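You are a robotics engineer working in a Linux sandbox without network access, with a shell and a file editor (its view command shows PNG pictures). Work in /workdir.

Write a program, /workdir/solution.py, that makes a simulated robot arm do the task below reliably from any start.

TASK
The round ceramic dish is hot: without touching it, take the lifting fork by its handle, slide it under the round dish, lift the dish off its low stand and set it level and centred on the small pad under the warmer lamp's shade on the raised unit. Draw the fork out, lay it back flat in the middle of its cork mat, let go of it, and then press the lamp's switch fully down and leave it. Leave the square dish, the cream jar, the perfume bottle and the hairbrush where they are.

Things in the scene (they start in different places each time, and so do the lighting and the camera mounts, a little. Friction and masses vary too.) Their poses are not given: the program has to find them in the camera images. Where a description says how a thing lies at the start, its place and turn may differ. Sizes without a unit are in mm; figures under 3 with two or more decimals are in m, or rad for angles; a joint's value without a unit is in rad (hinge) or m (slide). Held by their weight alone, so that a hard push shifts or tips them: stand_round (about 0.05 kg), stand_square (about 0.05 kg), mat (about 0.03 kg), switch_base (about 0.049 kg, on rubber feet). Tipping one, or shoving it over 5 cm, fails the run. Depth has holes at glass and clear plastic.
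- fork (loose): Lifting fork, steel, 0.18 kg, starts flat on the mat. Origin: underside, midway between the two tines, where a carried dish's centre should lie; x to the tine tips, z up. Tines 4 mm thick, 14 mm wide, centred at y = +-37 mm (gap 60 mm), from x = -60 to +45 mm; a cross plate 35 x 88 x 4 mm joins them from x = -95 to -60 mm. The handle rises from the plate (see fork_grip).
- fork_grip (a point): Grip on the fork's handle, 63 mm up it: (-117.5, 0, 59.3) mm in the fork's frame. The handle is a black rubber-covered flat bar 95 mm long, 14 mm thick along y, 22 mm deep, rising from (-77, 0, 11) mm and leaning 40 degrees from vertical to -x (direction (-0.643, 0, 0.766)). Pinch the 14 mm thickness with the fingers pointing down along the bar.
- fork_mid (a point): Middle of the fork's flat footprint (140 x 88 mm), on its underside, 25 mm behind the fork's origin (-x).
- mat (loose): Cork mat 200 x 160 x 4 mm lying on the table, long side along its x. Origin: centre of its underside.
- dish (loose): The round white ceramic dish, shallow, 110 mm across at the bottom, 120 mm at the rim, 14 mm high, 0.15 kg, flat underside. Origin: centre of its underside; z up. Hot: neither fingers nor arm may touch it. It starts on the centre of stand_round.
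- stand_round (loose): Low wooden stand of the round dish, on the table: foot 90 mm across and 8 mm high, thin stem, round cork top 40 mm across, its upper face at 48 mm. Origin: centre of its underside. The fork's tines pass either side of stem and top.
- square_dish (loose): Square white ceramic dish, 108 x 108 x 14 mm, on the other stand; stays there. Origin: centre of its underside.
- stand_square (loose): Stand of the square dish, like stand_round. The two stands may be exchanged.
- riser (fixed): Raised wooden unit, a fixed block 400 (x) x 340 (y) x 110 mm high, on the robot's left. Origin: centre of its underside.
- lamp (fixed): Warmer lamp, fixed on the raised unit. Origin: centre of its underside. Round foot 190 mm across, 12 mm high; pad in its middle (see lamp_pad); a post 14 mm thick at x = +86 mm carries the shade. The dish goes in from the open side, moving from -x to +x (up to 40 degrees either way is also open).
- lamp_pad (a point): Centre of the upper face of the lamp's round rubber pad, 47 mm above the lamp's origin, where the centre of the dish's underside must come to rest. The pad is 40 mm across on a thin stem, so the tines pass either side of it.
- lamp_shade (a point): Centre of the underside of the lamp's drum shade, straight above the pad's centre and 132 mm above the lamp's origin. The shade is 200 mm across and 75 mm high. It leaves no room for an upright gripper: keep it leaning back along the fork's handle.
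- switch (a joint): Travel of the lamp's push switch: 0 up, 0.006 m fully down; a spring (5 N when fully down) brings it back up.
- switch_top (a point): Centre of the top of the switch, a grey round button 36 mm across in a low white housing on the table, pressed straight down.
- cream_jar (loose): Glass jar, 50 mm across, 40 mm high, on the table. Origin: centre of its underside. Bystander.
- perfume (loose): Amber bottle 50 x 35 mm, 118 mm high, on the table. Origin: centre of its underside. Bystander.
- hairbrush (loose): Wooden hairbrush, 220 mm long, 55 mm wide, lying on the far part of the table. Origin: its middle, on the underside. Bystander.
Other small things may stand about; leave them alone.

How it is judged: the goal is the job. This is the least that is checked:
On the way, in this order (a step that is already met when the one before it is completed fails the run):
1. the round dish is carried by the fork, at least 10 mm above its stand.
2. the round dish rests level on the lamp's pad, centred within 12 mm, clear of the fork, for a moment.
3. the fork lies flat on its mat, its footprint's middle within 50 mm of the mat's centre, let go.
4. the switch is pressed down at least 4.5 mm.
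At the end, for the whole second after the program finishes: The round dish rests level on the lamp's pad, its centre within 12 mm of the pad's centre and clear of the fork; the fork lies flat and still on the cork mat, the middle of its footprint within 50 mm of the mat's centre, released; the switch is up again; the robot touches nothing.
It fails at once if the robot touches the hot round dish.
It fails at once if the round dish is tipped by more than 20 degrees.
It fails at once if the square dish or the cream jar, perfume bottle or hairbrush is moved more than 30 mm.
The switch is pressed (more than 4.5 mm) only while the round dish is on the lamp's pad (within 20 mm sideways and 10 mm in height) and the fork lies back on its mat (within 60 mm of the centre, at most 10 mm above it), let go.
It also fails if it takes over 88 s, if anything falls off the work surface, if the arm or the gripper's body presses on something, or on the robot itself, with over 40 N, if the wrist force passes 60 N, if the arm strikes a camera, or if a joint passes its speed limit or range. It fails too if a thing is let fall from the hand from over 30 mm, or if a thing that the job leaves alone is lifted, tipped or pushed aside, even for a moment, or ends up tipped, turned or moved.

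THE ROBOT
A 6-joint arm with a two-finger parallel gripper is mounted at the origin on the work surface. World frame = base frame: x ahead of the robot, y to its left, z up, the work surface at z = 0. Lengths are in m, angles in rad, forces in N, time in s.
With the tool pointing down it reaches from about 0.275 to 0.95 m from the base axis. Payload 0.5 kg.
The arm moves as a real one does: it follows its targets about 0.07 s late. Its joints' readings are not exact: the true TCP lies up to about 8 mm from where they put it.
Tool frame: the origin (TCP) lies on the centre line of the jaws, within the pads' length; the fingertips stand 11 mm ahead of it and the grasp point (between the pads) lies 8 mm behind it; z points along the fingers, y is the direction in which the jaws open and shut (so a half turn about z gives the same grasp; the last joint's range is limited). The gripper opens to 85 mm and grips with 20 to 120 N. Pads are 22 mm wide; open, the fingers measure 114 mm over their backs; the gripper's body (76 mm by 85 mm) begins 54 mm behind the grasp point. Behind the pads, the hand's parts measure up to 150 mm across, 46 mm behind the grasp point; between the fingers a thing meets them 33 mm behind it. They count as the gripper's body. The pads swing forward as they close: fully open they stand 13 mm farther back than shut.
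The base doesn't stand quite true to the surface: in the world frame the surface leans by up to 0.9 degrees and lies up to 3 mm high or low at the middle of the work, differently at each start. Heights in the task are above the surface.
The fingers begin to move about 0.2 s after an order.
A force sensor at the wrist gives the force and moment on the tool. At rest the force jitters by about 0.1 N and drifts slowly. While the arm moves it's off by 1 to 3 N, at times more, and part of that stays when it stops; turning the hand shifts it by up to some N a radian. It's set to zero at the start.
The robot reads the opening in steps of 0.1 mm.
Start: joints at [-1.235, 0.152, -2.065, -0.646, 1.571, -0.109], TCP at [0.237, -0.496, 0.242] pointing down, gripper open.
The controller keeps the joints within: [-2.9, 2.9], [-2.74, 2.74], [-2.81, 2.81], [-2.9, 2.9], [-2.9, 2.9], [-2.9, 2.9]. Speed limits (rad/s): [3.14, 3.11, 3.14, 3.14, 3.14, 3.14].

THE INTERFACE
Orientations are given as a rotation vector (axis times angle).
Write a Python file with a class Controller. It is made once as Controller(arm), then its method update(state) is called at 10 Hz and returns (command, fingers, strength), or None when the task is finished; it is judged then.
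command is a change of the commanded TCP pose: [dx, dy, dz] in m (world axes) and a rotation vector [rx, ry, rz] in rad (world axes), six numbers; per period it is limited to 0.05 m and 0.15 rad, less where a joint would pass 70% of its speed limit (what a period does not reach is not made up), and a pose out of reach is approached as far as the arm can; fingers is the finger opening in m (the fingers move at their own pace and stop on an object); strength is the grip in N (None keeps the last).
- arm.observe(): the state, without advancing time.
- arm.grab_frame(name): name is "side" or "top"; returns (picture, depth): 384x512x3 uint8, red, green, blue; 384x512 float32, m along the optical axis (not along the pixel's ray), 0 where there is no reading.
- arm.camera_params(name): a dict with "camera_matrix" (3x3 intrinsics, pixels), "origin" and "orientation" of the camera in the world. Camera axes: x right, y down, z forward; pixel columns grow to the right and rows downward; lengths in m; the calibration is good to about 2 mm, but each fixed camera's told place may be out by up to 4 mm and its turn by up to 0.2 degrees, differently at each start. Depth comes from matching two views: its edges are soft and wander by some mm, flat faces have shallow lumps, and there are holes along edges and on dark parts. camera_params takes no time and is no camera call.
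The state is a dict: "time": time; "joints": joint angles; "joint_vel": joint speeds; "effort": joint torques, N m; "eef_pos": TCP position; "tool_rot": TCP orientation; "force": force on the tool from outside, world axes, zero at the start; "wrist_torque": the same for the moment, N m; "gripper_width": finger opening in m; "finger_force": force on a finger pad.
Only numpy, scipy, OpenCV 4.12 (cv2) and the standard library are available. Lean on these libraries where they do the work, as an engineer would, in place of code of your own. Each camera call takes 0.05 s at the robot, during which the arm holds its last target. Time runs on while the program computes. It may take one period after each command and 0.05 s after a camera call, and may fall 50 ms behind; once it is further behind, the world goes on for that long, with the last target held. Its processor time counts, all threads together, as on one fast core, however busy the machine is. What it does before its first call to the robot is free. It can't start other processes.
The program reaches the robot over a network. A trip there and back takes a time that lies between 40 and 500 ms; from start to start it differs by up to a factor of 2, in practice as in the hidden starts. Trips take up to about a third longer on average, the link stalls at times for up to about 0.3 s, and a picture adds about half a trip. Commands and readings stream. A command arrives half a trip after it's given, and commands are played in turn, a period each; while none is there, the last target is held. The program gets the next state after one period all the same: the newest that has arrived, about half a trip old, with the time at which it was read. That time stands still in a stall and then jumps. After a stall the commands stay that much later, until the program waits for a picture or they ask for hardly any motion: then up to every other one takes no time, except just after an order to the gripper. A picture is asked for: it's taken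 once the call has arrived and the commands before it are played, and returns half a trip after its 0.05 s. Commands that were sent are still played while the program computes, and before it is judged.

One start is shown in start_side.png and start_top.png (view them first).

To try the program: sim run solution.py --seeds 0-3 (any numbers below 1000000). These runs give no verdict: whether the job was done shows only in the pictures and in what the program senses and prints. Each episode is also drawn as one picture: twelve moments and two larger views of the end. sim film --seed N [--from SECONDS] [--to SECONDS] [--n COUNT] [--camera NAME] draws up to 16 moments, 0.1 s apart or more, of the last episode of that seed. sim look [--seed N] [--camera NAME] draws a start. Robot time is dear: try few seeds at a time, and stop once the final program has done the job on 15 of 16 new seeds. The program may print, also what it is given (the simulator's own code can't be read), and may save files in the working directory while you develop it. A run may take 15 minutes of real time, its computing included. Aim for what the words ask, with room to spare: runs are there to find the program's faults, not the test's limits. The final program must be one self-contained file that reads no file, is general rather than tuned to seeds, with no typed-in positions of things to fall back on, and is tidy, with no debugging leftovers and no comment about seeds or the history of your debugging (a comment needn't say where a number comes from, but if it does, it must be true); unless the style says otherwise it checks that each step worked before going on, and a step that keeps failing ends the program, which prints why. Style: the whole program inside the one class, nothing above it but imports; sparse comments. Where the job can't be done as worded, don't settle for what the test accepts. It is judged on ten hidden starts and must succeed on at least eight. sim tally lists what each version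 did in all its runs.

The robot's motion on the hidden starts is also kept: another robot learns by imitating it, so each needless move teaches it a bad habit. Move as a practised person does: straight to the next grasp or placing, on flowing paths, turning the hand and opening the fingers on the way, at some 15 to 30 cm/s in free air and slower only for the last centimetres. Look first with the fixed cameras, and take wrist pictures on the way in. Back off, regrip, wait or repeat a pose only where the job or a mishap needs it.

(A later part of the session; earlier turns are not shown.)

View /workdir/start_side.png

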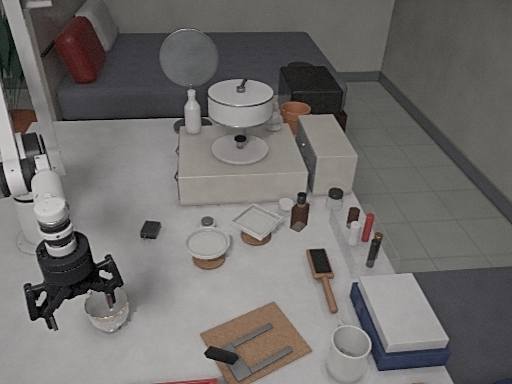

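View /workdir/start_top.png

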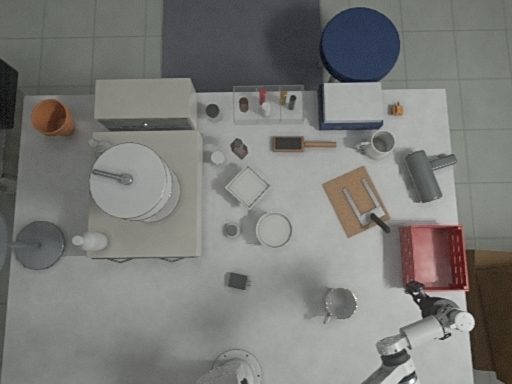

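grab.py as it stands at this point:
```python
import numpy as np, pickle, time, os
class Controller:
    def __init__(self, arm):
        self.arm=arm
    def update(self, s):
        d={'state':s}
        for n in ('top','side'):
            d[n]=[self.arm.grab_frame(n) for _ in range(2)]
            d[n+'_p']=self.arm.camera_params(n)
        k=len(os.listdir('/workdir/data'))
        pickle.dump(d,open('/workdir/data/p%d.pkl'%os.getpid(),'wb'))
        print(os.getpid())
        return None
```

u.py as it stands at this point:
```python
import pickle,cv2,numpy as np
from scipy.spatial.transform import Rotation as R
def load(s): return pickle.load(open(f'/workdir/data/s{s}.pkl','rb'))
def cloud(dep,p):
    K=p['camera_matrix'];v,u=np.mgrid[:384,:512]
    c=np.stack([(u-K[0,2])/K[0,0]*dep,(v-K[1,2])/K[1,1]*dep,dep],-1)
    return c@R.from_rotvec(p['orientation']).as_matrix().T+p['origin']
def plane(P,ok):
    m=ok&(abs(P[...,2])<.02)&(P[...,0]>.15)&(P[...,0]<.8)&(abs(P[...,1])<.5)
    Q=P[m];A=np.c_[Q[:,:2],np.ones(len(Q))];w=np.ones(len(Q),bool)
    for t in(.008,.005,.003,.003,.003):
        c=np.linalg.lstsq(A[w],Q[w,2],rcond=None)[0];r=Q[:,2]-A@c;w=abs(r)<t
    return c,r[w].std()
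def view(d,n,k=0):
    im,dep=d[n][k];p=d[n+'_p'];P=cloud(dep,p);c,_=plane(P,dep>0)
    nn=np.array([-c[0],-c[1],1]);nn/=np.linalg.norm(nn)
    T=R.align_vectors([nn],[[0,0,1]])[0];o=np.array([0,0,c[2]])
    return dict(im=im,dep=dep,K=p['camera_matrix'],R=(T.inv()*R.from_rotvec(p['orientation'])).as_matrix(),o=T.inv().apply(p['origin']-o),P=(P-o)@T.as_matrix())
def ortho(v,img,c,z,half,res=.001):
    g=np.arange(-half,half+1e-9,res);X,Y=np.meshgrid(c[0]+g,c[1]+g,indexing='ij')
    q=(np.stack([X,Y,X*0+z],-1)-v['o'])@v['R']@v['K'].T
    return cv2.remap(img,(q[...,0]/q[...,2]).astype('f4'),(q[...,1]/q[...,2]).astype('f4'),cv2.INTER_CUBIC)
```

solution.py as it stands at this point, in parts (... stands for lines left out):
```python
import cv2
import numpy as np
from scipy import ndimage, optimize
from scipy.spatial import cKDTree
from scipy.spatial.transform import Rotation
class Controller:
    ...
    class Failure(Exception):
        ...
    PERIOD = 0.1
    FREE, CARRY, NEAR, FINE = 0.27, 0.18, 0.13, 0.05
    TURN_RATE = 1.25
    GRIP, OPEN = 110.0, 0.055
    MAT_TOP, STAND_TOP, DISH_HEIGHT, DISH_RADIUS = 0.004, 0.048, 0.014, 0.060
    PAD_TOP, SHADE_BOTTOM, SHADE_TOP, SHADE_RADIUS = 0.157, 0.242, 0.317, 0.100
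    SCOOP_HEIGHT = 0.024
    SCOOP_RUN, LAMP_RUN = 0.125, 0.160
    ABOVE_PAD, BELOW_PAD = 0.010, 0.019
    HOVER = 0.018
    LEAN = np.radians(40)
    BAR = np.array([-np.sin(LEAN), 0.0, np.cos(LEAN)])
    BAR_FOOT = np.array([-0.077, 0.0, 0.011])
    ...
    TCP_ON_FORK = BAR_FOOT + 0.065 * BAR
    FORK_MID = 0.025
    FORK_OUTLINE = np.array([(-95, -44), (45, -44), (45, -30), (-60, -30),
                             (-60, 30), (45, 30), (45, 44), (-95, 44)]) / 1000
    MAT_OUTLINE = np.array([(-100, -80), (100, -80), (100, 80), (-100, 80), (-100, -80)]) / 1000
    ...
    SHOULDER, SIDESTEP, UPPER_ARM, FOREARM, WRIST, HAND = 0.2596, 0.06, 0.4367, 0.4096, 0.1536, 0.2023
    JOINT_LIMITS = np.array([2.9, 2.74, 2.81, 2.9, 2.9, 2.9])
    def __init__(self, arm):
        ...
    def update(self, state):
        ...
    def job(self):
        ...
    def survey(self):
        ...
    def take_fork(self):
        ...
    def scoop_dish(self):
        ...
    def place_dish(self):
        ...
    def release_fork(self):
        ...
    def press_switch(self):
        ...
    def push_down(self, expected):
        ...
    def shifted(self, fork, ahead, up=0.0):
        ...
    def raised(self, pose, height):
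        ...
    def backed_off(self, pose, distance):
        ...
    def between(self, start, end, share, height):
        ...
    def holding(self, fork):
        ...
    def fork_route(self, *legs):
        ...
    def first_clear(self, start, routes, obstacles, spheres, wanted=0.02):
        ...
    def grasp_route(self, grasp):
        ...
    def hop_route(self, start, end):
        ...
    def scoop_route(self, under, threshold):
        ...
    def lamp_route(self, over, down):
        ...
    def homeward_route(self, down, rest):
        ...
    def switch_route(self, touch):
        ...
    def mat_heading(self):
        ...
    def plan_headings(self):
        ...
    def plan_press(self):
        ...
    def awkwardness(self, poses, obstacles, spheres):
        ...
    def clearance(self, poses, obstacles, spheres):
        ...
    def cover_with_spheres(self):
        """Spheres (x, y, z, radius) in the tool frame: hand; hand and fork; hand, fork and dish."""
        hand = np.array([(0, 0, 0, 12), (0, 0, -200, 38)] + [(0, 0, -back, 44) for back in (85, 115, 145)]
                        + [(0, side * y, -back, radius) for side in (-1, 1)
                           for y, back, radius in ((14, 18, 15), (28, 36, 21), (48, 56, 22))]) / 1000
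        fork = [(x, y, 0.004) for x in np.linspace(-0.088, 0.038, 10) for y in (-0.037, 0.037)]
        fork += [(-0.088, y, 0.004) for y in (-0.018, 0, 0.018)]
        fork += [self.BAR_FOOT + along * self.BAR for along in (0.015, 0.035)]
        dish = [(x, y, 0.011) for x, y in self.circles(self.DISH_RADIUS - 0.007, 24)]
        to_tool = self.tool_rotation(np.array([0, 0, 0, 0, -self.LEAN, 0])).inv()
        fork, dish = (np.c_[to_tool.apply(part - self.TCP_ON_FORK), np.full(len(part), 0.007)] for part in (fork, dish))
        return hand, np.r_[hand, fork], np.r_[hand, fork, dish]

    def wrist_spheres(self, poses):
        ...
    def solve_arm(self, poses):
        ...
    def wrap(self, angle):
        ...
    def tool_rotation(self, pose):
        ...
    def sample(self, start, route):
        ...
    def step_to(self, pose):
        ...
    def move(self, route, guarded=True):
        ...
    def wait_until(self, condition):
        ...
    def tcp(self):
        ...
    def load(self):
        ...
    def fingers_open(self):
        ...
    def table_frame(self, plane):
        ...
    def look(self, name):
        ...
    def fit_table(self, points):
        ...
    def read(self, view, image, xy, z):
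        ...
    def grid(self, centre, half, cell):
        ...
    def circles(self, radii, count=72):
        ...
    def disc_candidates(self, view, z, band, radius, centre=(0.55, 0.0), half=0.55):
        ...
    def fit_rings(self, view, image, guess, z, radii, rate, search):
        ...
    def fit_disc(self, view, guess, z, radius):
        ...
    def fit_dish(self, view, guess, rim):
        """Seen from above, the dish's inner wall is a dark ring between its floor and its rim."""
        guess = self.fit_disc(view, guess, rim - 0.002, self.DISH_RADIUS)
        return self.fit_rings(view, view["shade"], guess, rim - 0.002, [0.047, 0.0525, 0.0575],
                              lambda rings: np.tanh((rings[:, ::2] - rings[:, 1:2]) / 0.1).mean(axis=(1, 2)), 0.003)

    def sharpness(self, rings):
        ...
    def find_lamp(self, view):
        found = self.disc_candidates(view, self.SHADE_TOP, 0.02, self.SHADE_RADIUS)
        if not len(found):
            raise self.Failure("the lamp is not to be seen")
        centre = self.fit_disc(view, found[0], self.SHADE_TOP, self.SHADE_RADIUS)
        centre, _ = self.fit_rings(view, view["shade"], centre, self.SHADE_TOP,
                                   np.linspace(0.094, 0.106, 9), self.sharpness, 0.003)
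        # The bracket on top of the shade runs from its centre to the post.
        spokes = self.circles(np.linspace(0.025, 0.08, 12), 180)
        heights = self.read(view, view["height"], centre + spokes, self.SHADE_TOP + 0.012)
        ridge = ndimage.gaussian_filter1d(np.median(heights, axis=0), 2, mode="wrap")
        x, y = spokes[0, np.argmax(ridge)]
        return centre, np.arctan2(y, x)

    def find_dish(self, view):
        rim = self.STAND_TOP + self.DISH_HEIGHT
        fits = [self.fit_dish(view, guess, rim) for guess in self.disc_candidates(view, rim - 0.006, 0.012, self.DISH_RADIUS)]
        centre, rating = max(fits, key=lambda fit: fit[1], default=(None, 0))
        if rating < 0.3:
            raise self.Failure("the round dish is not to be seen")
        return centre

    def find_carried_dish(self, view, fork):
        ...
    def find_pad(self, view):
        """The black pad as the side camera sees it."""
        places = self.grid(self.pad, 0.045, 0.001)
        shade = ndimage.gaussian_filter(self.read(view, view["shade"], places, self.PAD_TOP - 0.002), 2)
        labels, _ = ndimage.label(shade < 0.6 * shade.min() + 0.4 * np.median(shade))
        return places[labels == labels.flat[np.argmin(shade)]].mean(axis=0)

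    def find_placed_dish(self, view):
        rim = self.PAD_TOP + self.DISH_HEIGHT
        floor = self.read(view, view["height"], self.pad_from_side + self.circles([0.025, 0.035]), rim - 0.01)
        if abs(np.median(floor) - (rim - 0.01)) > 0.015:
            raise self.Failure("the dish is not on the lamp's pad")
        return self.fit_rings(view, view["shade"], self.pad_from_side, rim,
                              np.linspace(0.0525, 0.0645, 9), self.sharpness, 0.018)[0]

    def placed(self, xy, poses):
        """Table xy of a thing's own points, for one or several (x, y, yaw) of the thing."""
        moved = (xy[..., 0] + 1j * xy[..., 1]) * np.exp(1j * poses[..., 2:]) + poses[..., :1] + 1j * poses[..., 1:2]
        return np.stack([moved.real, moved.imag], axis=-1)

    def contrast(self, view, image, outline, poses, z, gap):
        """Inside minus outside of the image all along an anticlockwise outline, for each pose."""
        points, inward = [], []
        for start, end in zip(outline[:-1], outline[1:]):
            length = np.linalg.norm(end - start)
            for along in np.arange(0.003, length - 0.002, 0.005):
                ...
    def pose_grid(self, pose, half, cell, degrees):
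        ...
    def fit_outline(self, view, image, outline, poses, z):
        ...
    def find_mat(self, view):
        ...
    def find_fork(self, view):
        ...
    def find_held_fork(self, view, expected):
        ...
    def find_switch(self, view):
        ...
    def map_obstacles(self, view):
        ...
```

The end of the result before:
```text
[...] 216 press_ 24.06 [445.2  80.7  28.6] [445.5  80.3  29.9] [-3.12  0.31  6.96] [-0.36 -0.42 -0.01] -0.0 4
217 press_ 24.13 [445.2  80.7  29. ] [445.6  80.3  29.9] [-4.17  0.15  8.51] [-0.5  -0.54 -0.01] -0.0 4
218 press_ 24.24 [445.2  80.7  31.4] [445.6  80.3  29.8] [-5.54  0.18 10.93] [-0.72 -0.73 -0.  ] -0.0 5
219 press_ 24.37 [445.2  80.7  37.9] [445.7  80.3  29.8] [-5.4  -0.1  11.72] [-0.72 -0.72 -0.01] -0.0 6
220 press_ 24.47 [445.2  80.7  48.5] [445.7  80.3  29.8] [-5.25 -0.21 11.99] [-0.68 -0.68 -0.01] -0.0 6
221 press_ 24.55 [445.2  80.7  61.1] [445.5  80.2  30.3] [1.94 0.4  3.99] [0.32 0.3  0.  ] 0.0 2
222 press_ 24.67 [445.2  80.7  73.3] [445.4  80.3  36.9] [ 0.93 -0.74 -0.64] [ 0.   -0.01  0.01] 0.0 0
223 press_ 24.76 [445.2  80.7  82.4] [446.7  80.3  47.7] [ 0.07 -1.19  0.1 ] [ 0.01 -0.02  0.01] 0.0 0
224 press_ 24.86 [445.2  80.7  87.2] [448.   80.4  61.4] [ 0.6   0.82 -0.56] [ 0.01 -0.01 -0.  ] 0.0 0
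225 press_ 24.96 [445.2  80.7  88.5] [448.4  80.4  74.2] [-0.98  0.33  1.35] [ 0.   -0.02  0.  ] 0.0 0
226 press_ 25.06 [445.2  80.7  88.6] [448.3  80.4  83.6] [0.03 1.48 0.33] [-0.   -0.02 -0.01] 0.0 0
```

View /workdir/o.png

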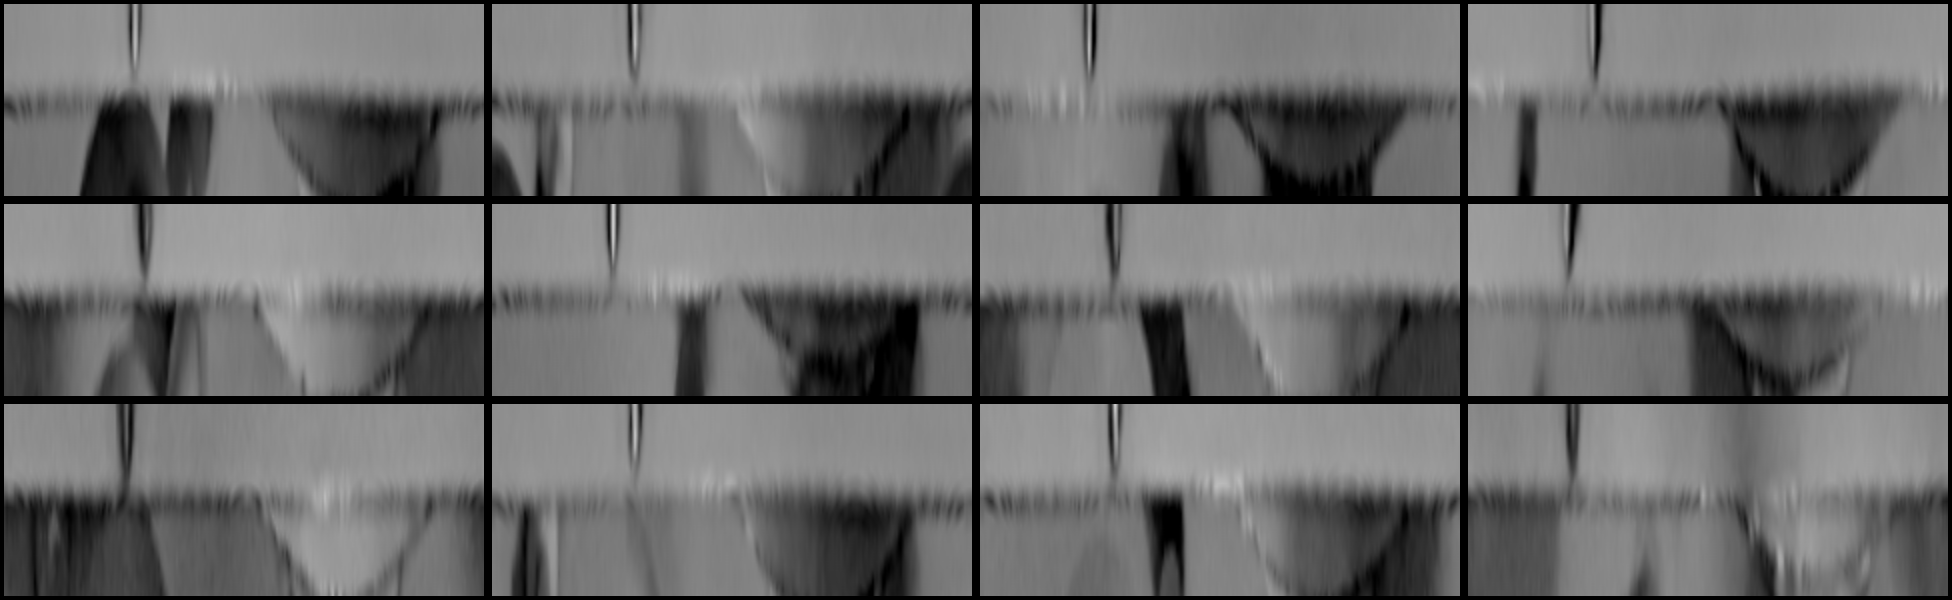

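```bash
cd /workdir; python3 - <<'E'
s=open('solution.py').read()
s=s.replace("self.sharpness, 0.003)","self.sharpness, 0.0045)").replace("mean(axis=(1, 2)), 0.003)","mean(axis=(1, 2)), 0.0045)").replace("if rating < 0.3:","if rating < 0.45:")
s=s.replace("(48, 56, 22))","(48, 56, 22), (48, 82, 20))")
a=s.index('    def find_placed_dish(');b=s.index('    def placed(')
s=s[:a]+'''    def find_placed_dish(self, view):
        """The dish under the shade, whose far edge the side camera may not see."""
        rim = self.PAD_TOP + self.DISH_HEIGHT
        offsets = view["points"][np.abs(view["height"] - rim + 0.006) < 0.018][:, :2] - self.pad_from_side
        offsets = offsets[np.linalg.norm(offsets, axis=1) < 0.085]
        if len(offsets) < 200:
            raise self.Failure("the dish is not on the lamp's pad")
        away = self.pad_from_side - view["eye"][:2]
        axes = np.array([away, [-away[1], away[0]]]) / np.linalg.norm(away)
        (near, right), (_, left) = np.percentile(offsets @ axes.T, [2, 98], axis=0)
        guess = self.pad_from_side + [near + 0.92 * (left - right) / 2, (left + right) / 2] @ axes
        return self.fit_rings(view, view["shade"], guess, rim, np.linspace(0.0525, 0.0645, 9), self.sharpness, 0.003)[0]

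'''+s[b:]
open('solution.py','w').write(s)
E
python3 fr.py 1 2 3 4
sed -i 's/range(2)/range(1)/' grab.py; sim run grab.py --seeds 12-35 > log; python3 - <<'E'
import re,os
for s,p in re.findall(r'seed (\d+):.*?printed:\s+(\d+)',open('/workdir/log').read(),re.S):
    os.rename(f'/workdir/data/p{p}.pkl',f'/workdir/data/s{s}.pkl')
E
export OMP_NUM_THREADS=1 OPENBLAS_NUM_THREADS=1; python3 off.py $(seq 12 35)
```

View /workdir/o.png

```text
1 fork_err [-2. 13.] dish on fork err [ 3.  -1.5] placed [ 0.1 -2.2] side-top [ 5.6 -3.6]
2 fork_err [5. 3.] dish on fork err [-0.5 -3. ] placed [ 0.9 -1. ] side-top [-3.7 -2.4]
3 fork_err [-2.  4.] dish on fork err [-1.5 -4. ] placed [ 2.6 -2.4] side-top [0.1 8.7]
4 fork_err [-2.  9.] dish on fork err [ 0.  -1.5] placed [-8.4 -2.2] side-top [-1.6 -3.1]
12 t0.54 fork [ 0.649 -0.297] 36 mat 41 dish [ 0.55  -0.179] pad [0.527 0.184] 102 sw [ 0.591 -0.047  0.024] scoop 71 entry 87 press [11. -0.]
    grasp 2.8s r50 b379 s0.61 dq0.11 | hop 2.0s r18 b478 s0.54 dq0.13 | slide 2.4s r23 b485 s0.54 dq0.02 | carry 2.1s r36 b411 s0.71 dq0.03 | lamp 3.7s r14 b368 s0.60 dq0.04 | home 2.3s r35 b411 s0.63 dq0.07 | sw 3.3s r37 b414 s0.63 dq0.10
13 t0.58 fork [ 0.58  -0.295] 36 mat 43 dish [ 0.434 -0.212] pad [0.535 0.217] 98 sw [ 0.467 -0.001  0.026] scoop 66 entry 83 press [43. -0.]
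    grasp 2.8s r50 b359 s0.55 dq0.12 | hop 2.3s r17 b430 s0.42 dq0.14 | slide 2.4s r33 b415 s0.42 dq0.02 | carry 2.6s r50 b370 s0.58 dq0.04 | lamp 3.7s r14 b354 s0.55 dq0.04 | home 2.3s r36 b375 s0.64 dq0.06 | sw 3.3s r38 b315 s0.41 dq0.08
14 t0.48 fork [ 0.617 -0.337] 7 mat 15 dish [ 0.559 -0.001] pad [0.573 0.336] 108 sw [0.577 0.105 0.025] scoop 42 entry 93 press [75. -0.]
    grasp 2.4s r50 b333 s0.46 dq0.12 | hop 2.4s r23 b228 s0.19 dq0.09 | slide 2.4s r19 b228 s0.19 dq0.04 | carry 2.1s r21 b263 s0.28 dq0.12 | lamp 3.7s r14 b438 s0.63 dq0.04 | home 2.8s r32 b390 s0.63 dq0.08 | sw 3.7s r29 b361 s0.55 dq0.07
15 t0.72 fork [ 0.625 -0.356] 42 mat 36 dish [ 0.575 -0.171] pad [0.504 0.234] 106 sw [ 0.467 -0.003  0.022] scoop 97 entry 96 press [36. -0.]
    grasp 2.8s r45 b388 s0.64 dq0.12 | hop 1.5s r22 b531 s0.29 dq0.14 | slide 2.4s r48 b604 s0.29 dq0.04 | carry 2.4s r49 b433 s0.39 dq0.03 | lamp 3.7s r14 b381 s0.64 dq0.04 | home 2.6s r36 b432 s0.63 dq0.07 | sw 3.6s r38 b315 s0.41 dq0.07
16 t0.53 fork [ 0.578 -0.38 ] 27 mat 26 dish [ 0.554 -0.221] pad [0.534 0.22 ] 112 sw [ 0.437 -0.008  0.025] scoop 57 entry 97 press [-19.  -0.]
    grasp 2.7s r39 b378 s0.61 dq0.12 | hop 1.5s r15 b455 s0.63 dq0.13 | slide 2.4s r36 b451 s0.67 dq0.02 | carry 2.5s r49 b447 s0.67 dq0.04 | lamp 3.7s r14 b416 s0.66 dq0.03 | home 2.7s r23 b433 s0.63 dq0.09 | sw 3.5s r23 b276 s0.33 dq0.12
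17 the fork is not to be seen on its mat
18 t0.48 fork [ 0.557 -0.333] 19 mat 18 dish [ 0.58  -0.086] pad [0.492 0.328] 100 sw [0.487 0.083 0.022] scoop 94 entry 95 press [48. -0.]
    grasp 2.5s r50 b334 s0.47 dq0.11 | hop 2.0s r22 b374 s0.40 dq0.15 | slide 2.4s r29 b548 s0.40 dq0.03 | carry 2.5s r32 b387 s0.53 dq0.03 | lamp 3.7s r14 b367 s0.59 dq0.04 | home 2.8s r33 b340 s0.51 dq0.10 | sw 3.6s r32 b284 s0.35 dq0.08
19 t0.64 fork [ 0.57  -0.369] 33 mat 30 dish [ 0.543 -0.226] pad [0.497 0.232] 106 sw [ 0.522 -0.01   0.024] scoop 93 entry 96 press [75. -0.]
    grasp 2.7s r25 b377 s0.61 dq0.13 | hop 1.8s r23 b466 s0.27 dq0.15 | slide 2.4s r36 b600 s0.27 dq0.04 | carry 2.7s r37 b427 s0.36 dq0.03 | lamp 3.7s r14 b374 s0.63 dq0.04 | home 2.7s r16 b419 s0.63 dq0.08 | sw 3.6s r15 b360 s0.56 dq0.07
20 t0.61 fork [ 0.558 -0.237] 24 mat 33 dish [ 0.489 -0.073] pad [0.55  0.318] 80 sw [0.457 0.086 0.027] scoop 64 entry 70 press [33. -0.]
    grasp 2.6s r50 b296 s0.37 dq0.10 | hop 1.7s r17 b325 s0.45 dq0.15 | slide 2.4s r36 b337 s0.47 dq0.03 | carry 2.3s r27 b265 s0.35 dq0.04 | lamp 3.7s r14 b265 s0.34 dq0.05 | home 2.5s r33 b263 s0.33 dq0.06 | sw 3.4s r38 b261 s0.30 dq0.09
21 t0.48 fork [ 0.611 -0.36 ] 22 mat 28 dish [ 0.603 -0.085] pad [0.477 0.252] 92 sw [0.531 0.005 0.025] scoop 77 entry 77 press [58. -0.]
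    grasp 2.6s r50 b369 s0.58 dq0.11 | hop 1.6s r22 b440 s0.63 dq0.15 | slide 2.4s r30 b492 s0.63 dq0.02 | carry 2.4s r29 b265 s0.40 dq0.04 | lamp 3.7s r14 b258 s0.32 dq0.06 | home 2.7s r35 b265 s0.38 dq0.06 | sw 3.6s r21 b361 s0.56 dq0.07
22 t0.52 fork [ 0.522 -0.374] 27 mat 26 dish [ 0.468 -0.154] pad [0.571 0.253] 108 sw [0.544 0.026 0.023] scoop 87 entry 93 press [56. -0.]
    grasp 2.7s r45 b363 s0.56 dq0.13 | hop 1.6s r21 b419 s0.30 dq0.14 | slide 2.4s r47 b475 s0.30 dq0.03 | carry 2.5s r48 b455 s0.43 dq0.03 | lamp 3.7s r14 b432 s0.64 dq0.04 | home 2.8s r35 b397 s0.63 dq0.07 | sw 3.8s r31 b327 s0.47 dq0.07
23 t0.62 fork [ 0.586 -0.419] 19 mat 15 dish [ 0.598 -0.211] pad [0.443 0.276] 82 sw [0.509 0.047 0.024] scoop 74 entry 82 press [45. -0.]
    grasp 2.6s r17 b382 s0.62 dq0.11 | hop 1.5s r18 b459 s0.54 dq0.16 | slide 2.4s r31 b552 s0.54 dq0.02 | carry 3.0s r40 b261 s0.40 dq0.04 | lamp 3.7s r14 b250 s0.30 dq0.06 | home 2.8s r33 b261 s0.38 dq0.08 | sw 3.7s r35 b315 s0.44 dq0.07
24 t0.46 fork [ 0.647 -0.25 ] 34 mat 35 dish [ 0.577 -0.048] pad [0.494 0.319] 110 sw [0.546 0.089 0.024] scoop 99 entry 100 press [35. -0.]
    grasp 2.7s r50 b356 s0.55 dq0.10 | hop 1.7s r23 b437 s0.38 dq0.15 | slide 2.4s r29 b547 s0.38 dq0.03 | carry 2.2s r35 b427 s0.51 dq0.03 | lamp 3.7s r14 b391 s0.64 dq0.04 | home 2.5s r33 b401 s0.63 dq0.09 | sw 3.5s r36 b344 s0.50 dq0.07
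25 t0.65 fork [ 0.575 -0.389] 31 mat 32 dish [ 0.569 -0.183] pad [0.527 0.308] 114 sw [0.461 0.113 0.025] scoop 81 entry 99 press [62. -0.]
    grasp 2.7s r22 b384 s0.63 dq0.12 | hop 1.5s r24 b478 s0.45 dq0.14 | slide 2.4s r28 b543 s0.45 dq0.03 | carry 2.8s r38 b454 s0.59 dq0.03 | lamp 3.7s r14 b418 s0.64 dq0.04 | home 3.0s r26 b418 s0.63 dq0.06 | sw 4.0s r25 b289 s0.38 dq0.08
26 t0.49 fork [ 0.578 -0.372] 14 mat 19 dish [ 0.447 -0.175] pad [0.54 0.34] 102 sw [0.482 0.096 0.027] scoop 84 entry 87 press [19. -0.]
    grasp 2.5s r50 b352 s0.52 dq0.10 | hop 1.8s r17 b401 s0.29 dq0.16 | slide 2.4s r50 b466 s0.29 dq0.03 | carry 3.0s r48 b371 s0.41 dq0.04 | lamp 3.7s r14 b370 s0.60 dq0.04 | home 2.9s r33 b339 s0.52 dq0.07 | sw 3.8s r35 b276 s0.33 dq0.08
27 t0.60 fork [ 0.448 -0.298] 23 mat 32 dish [ 0.431 -0.09 ] pad [0.552 0.331] 78 sw [0.519 0.082 0.024] scoop 73 entry 73 press [32. -0.]
    grasp 2.6s r50 b286 s0.35 dq0.14 | hop 1.5s r23 b300 s0.38 dq0.14 | slide 2.4s r50 b346 s0.44 dq0.02 | carry 2.6s r48 b282 s0.40 dq0.05 | lamp 3.7s r14 b285 s0.39 dq0.05 | home 2.8s r33 b264 s0.34 dq0.06 | sw 3.8s r41 b262 s0.30 dq0.08
28 t0.47 fork [ 0.57 -0.31] 43 mat 35 dish [ 0.452 -0.163] pad [0.405 0.291] 108 sw [0.486 0.081 0.023] scoop 83 entry 93 press [35. -0.]
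    grasp 2.9s r50 b374 s0.60 dq0.13 | hop 1.6s r18 b468 s0.31 dq0.12 | slide 2.4s r50 b457 s0.31 dq0.03 | carry 2.6s r50 b300 s0.44 dq0.03 | lamp 3.7s r14 b269 s0.35 dq0.05 | home 2.6s r38 b300 s0.48 dq0.08 | sw 3.7s r37 b296 s0.39 dq0.08
29 t0.54 fork [ 0.561 -0.365] 38 mat 41 dish [ 0.636 -0.182] pad [0.474 0.263] 90 sw [0.457 0.048 0.024] scoop 73 entry 80 press [41. -0.]
    grasp 2.8s r26 b386 s0.64 dq0.13 | hop 1.4s r18 b482 s0.62 dq0.12 | slide 2.4s r24 b558 s0.62 dq0.02 | carry 2.8s r31 b279 s0.43 dq0.04 | lamp 3.7s r14 b270 s0.35 dq0.06 | home 2.8s r23 b280 s0.41 dq0.05 | sw 3.8s r20 b296 s0.39 dq0.07
30 t0.48 fork [ 0.57  -0.284] 15 mat 17 dish [ 0.653 -0.14 ] pad [0.543 0.243] 88 sw [0.452 0.001 0.023] scoop 45 entry 73 press [77. -0.]
    grasp 2.5s r50 b299 s0.37 dq0.11 | hop 1.2s r29 b333 s0.49 dq0.15 | slide 2.4s r23 b406 s0.63 dq0.03 | carry 2.3s r29 b298 s0.46 dq0.05 | lamp 3.7s r14 b297 s0.41 dq0.05 | home 2.4s r31 b293 s0.41 dq0.09 | sw 3.2s r20 b292 s0.38 dq0.09
31 t0.89 fork [ 0.608 -0.218] 47 mat 42 dish [ 0.695 -0.015] pad [0.569 0.318] 80 sw [0.598 0.093 0.021] scoop 82 entry 80 press [57. -0.]
    grasp 2.9s r50 b355 s0.55 dq0.12 | hop 1.5s r23 b439 s0.63 dq0.11 | slide 2.4s r18 b560 s0.67 dq0.02 | carry 2.3s r25 b353 s0.58 dq0.04 | lamp 3.7s r14 b353 s0.55 dq0.05 | home 2.4s r31 b349 s0.55 dq0.05 | sw 3.5s r35 b365 s0.56 dq0.07
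32 t0.47 fork [ 0.549 -0.284] 39 mat 43 dish [ 0.585 -0.033] pad [0.489 0.285] 112 sw [0.46  0.049 0.021] scoop 79 entry 97 press [43. -0.]
    grasp 2.8s r50 b352 s0.53 dq0.13 | hop 1.5s r17 b413 s0.64 dq0.11 | slide 2.4s r17 b458 s0.65 dq0.02 | carry 2.0s r33 b409 s0.69 dq0.03 | lamp 3.7s r14 b369 s0.61 dq0.04 | home 2.5s r34 b388 s0.64 dq0.07 | sw 3.5s r38 b288 s0.37 dq0.08
33 t0.71 fork [ 0.593 -0.389] 31 mat 26 dish [ 0.473 -0.146] pad [0.42  0.256] 104 sw [0.479 0.026 0.022] scoop 91 entry 94 press [-34.  -0.]
    grasp 2.7s r25 b387 s0.63 dq0.12 | hop 1.6s r27 b489 s0.28 dq0.14 | slide 2.4s r40 b489 s0.28 dq0.03 | carry 2.4s r37 b334 s0.39 dq0.03 | lamp 3.7s r14 b288 s0.41 dq0.05 | home 2.7s r34 b334 s0.57 dq0.09 | sw 3.6s r36 b302 s0.39 dq0.13
34 t0.46 fork [ 0.53  -0.359] 27 mat 35 dish [ 0.429 -0.018] pad [0.571 0.278] 108 sw [0.57  0.038 0.022] scoop 97 entry 98 press [35. -0.]
    grasp 2.7s r50 b357 s0.55 dq0.13 | hop 1.9s r20 b411 s0.30 dq0.14 | slide 2.4s r50 b398 s0.30 dq0.03 | carry 2.2s r50 b398 s0.44 dq0.03 | lamp 3.7s r14 b455 s0.65 dq0.03 | home 2.9s r36 b436 s0.64 dq0.06 | sw 3.8s r38 b351 s0.53 dq0.07
35 t0.47 fork [ 0.615 -0.366] 15 mat 22 dish [ 0.584 -0.209] pad [0.482 0.206] 94 sw [ 0.453 -0.015  0.022] scoop 45 entry 79 press [ 7. -0.]
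    grasp 2.5s r50 b359 s0.55 dq0.10 | hop 1.9s r21 b415 s0.63 dq0.13 | slide 2.4s r19 b407 s0.63 dq0.03 | carry 2.3s r28 b304 s0.50 dq0.05 | lamp 3.7s r14 b283 s0.38 dq0.05 | home 2.6s r35 b305 s0.48 dq0.08 | sw 3.5s r34 b298 s0.38 dq0.09
```

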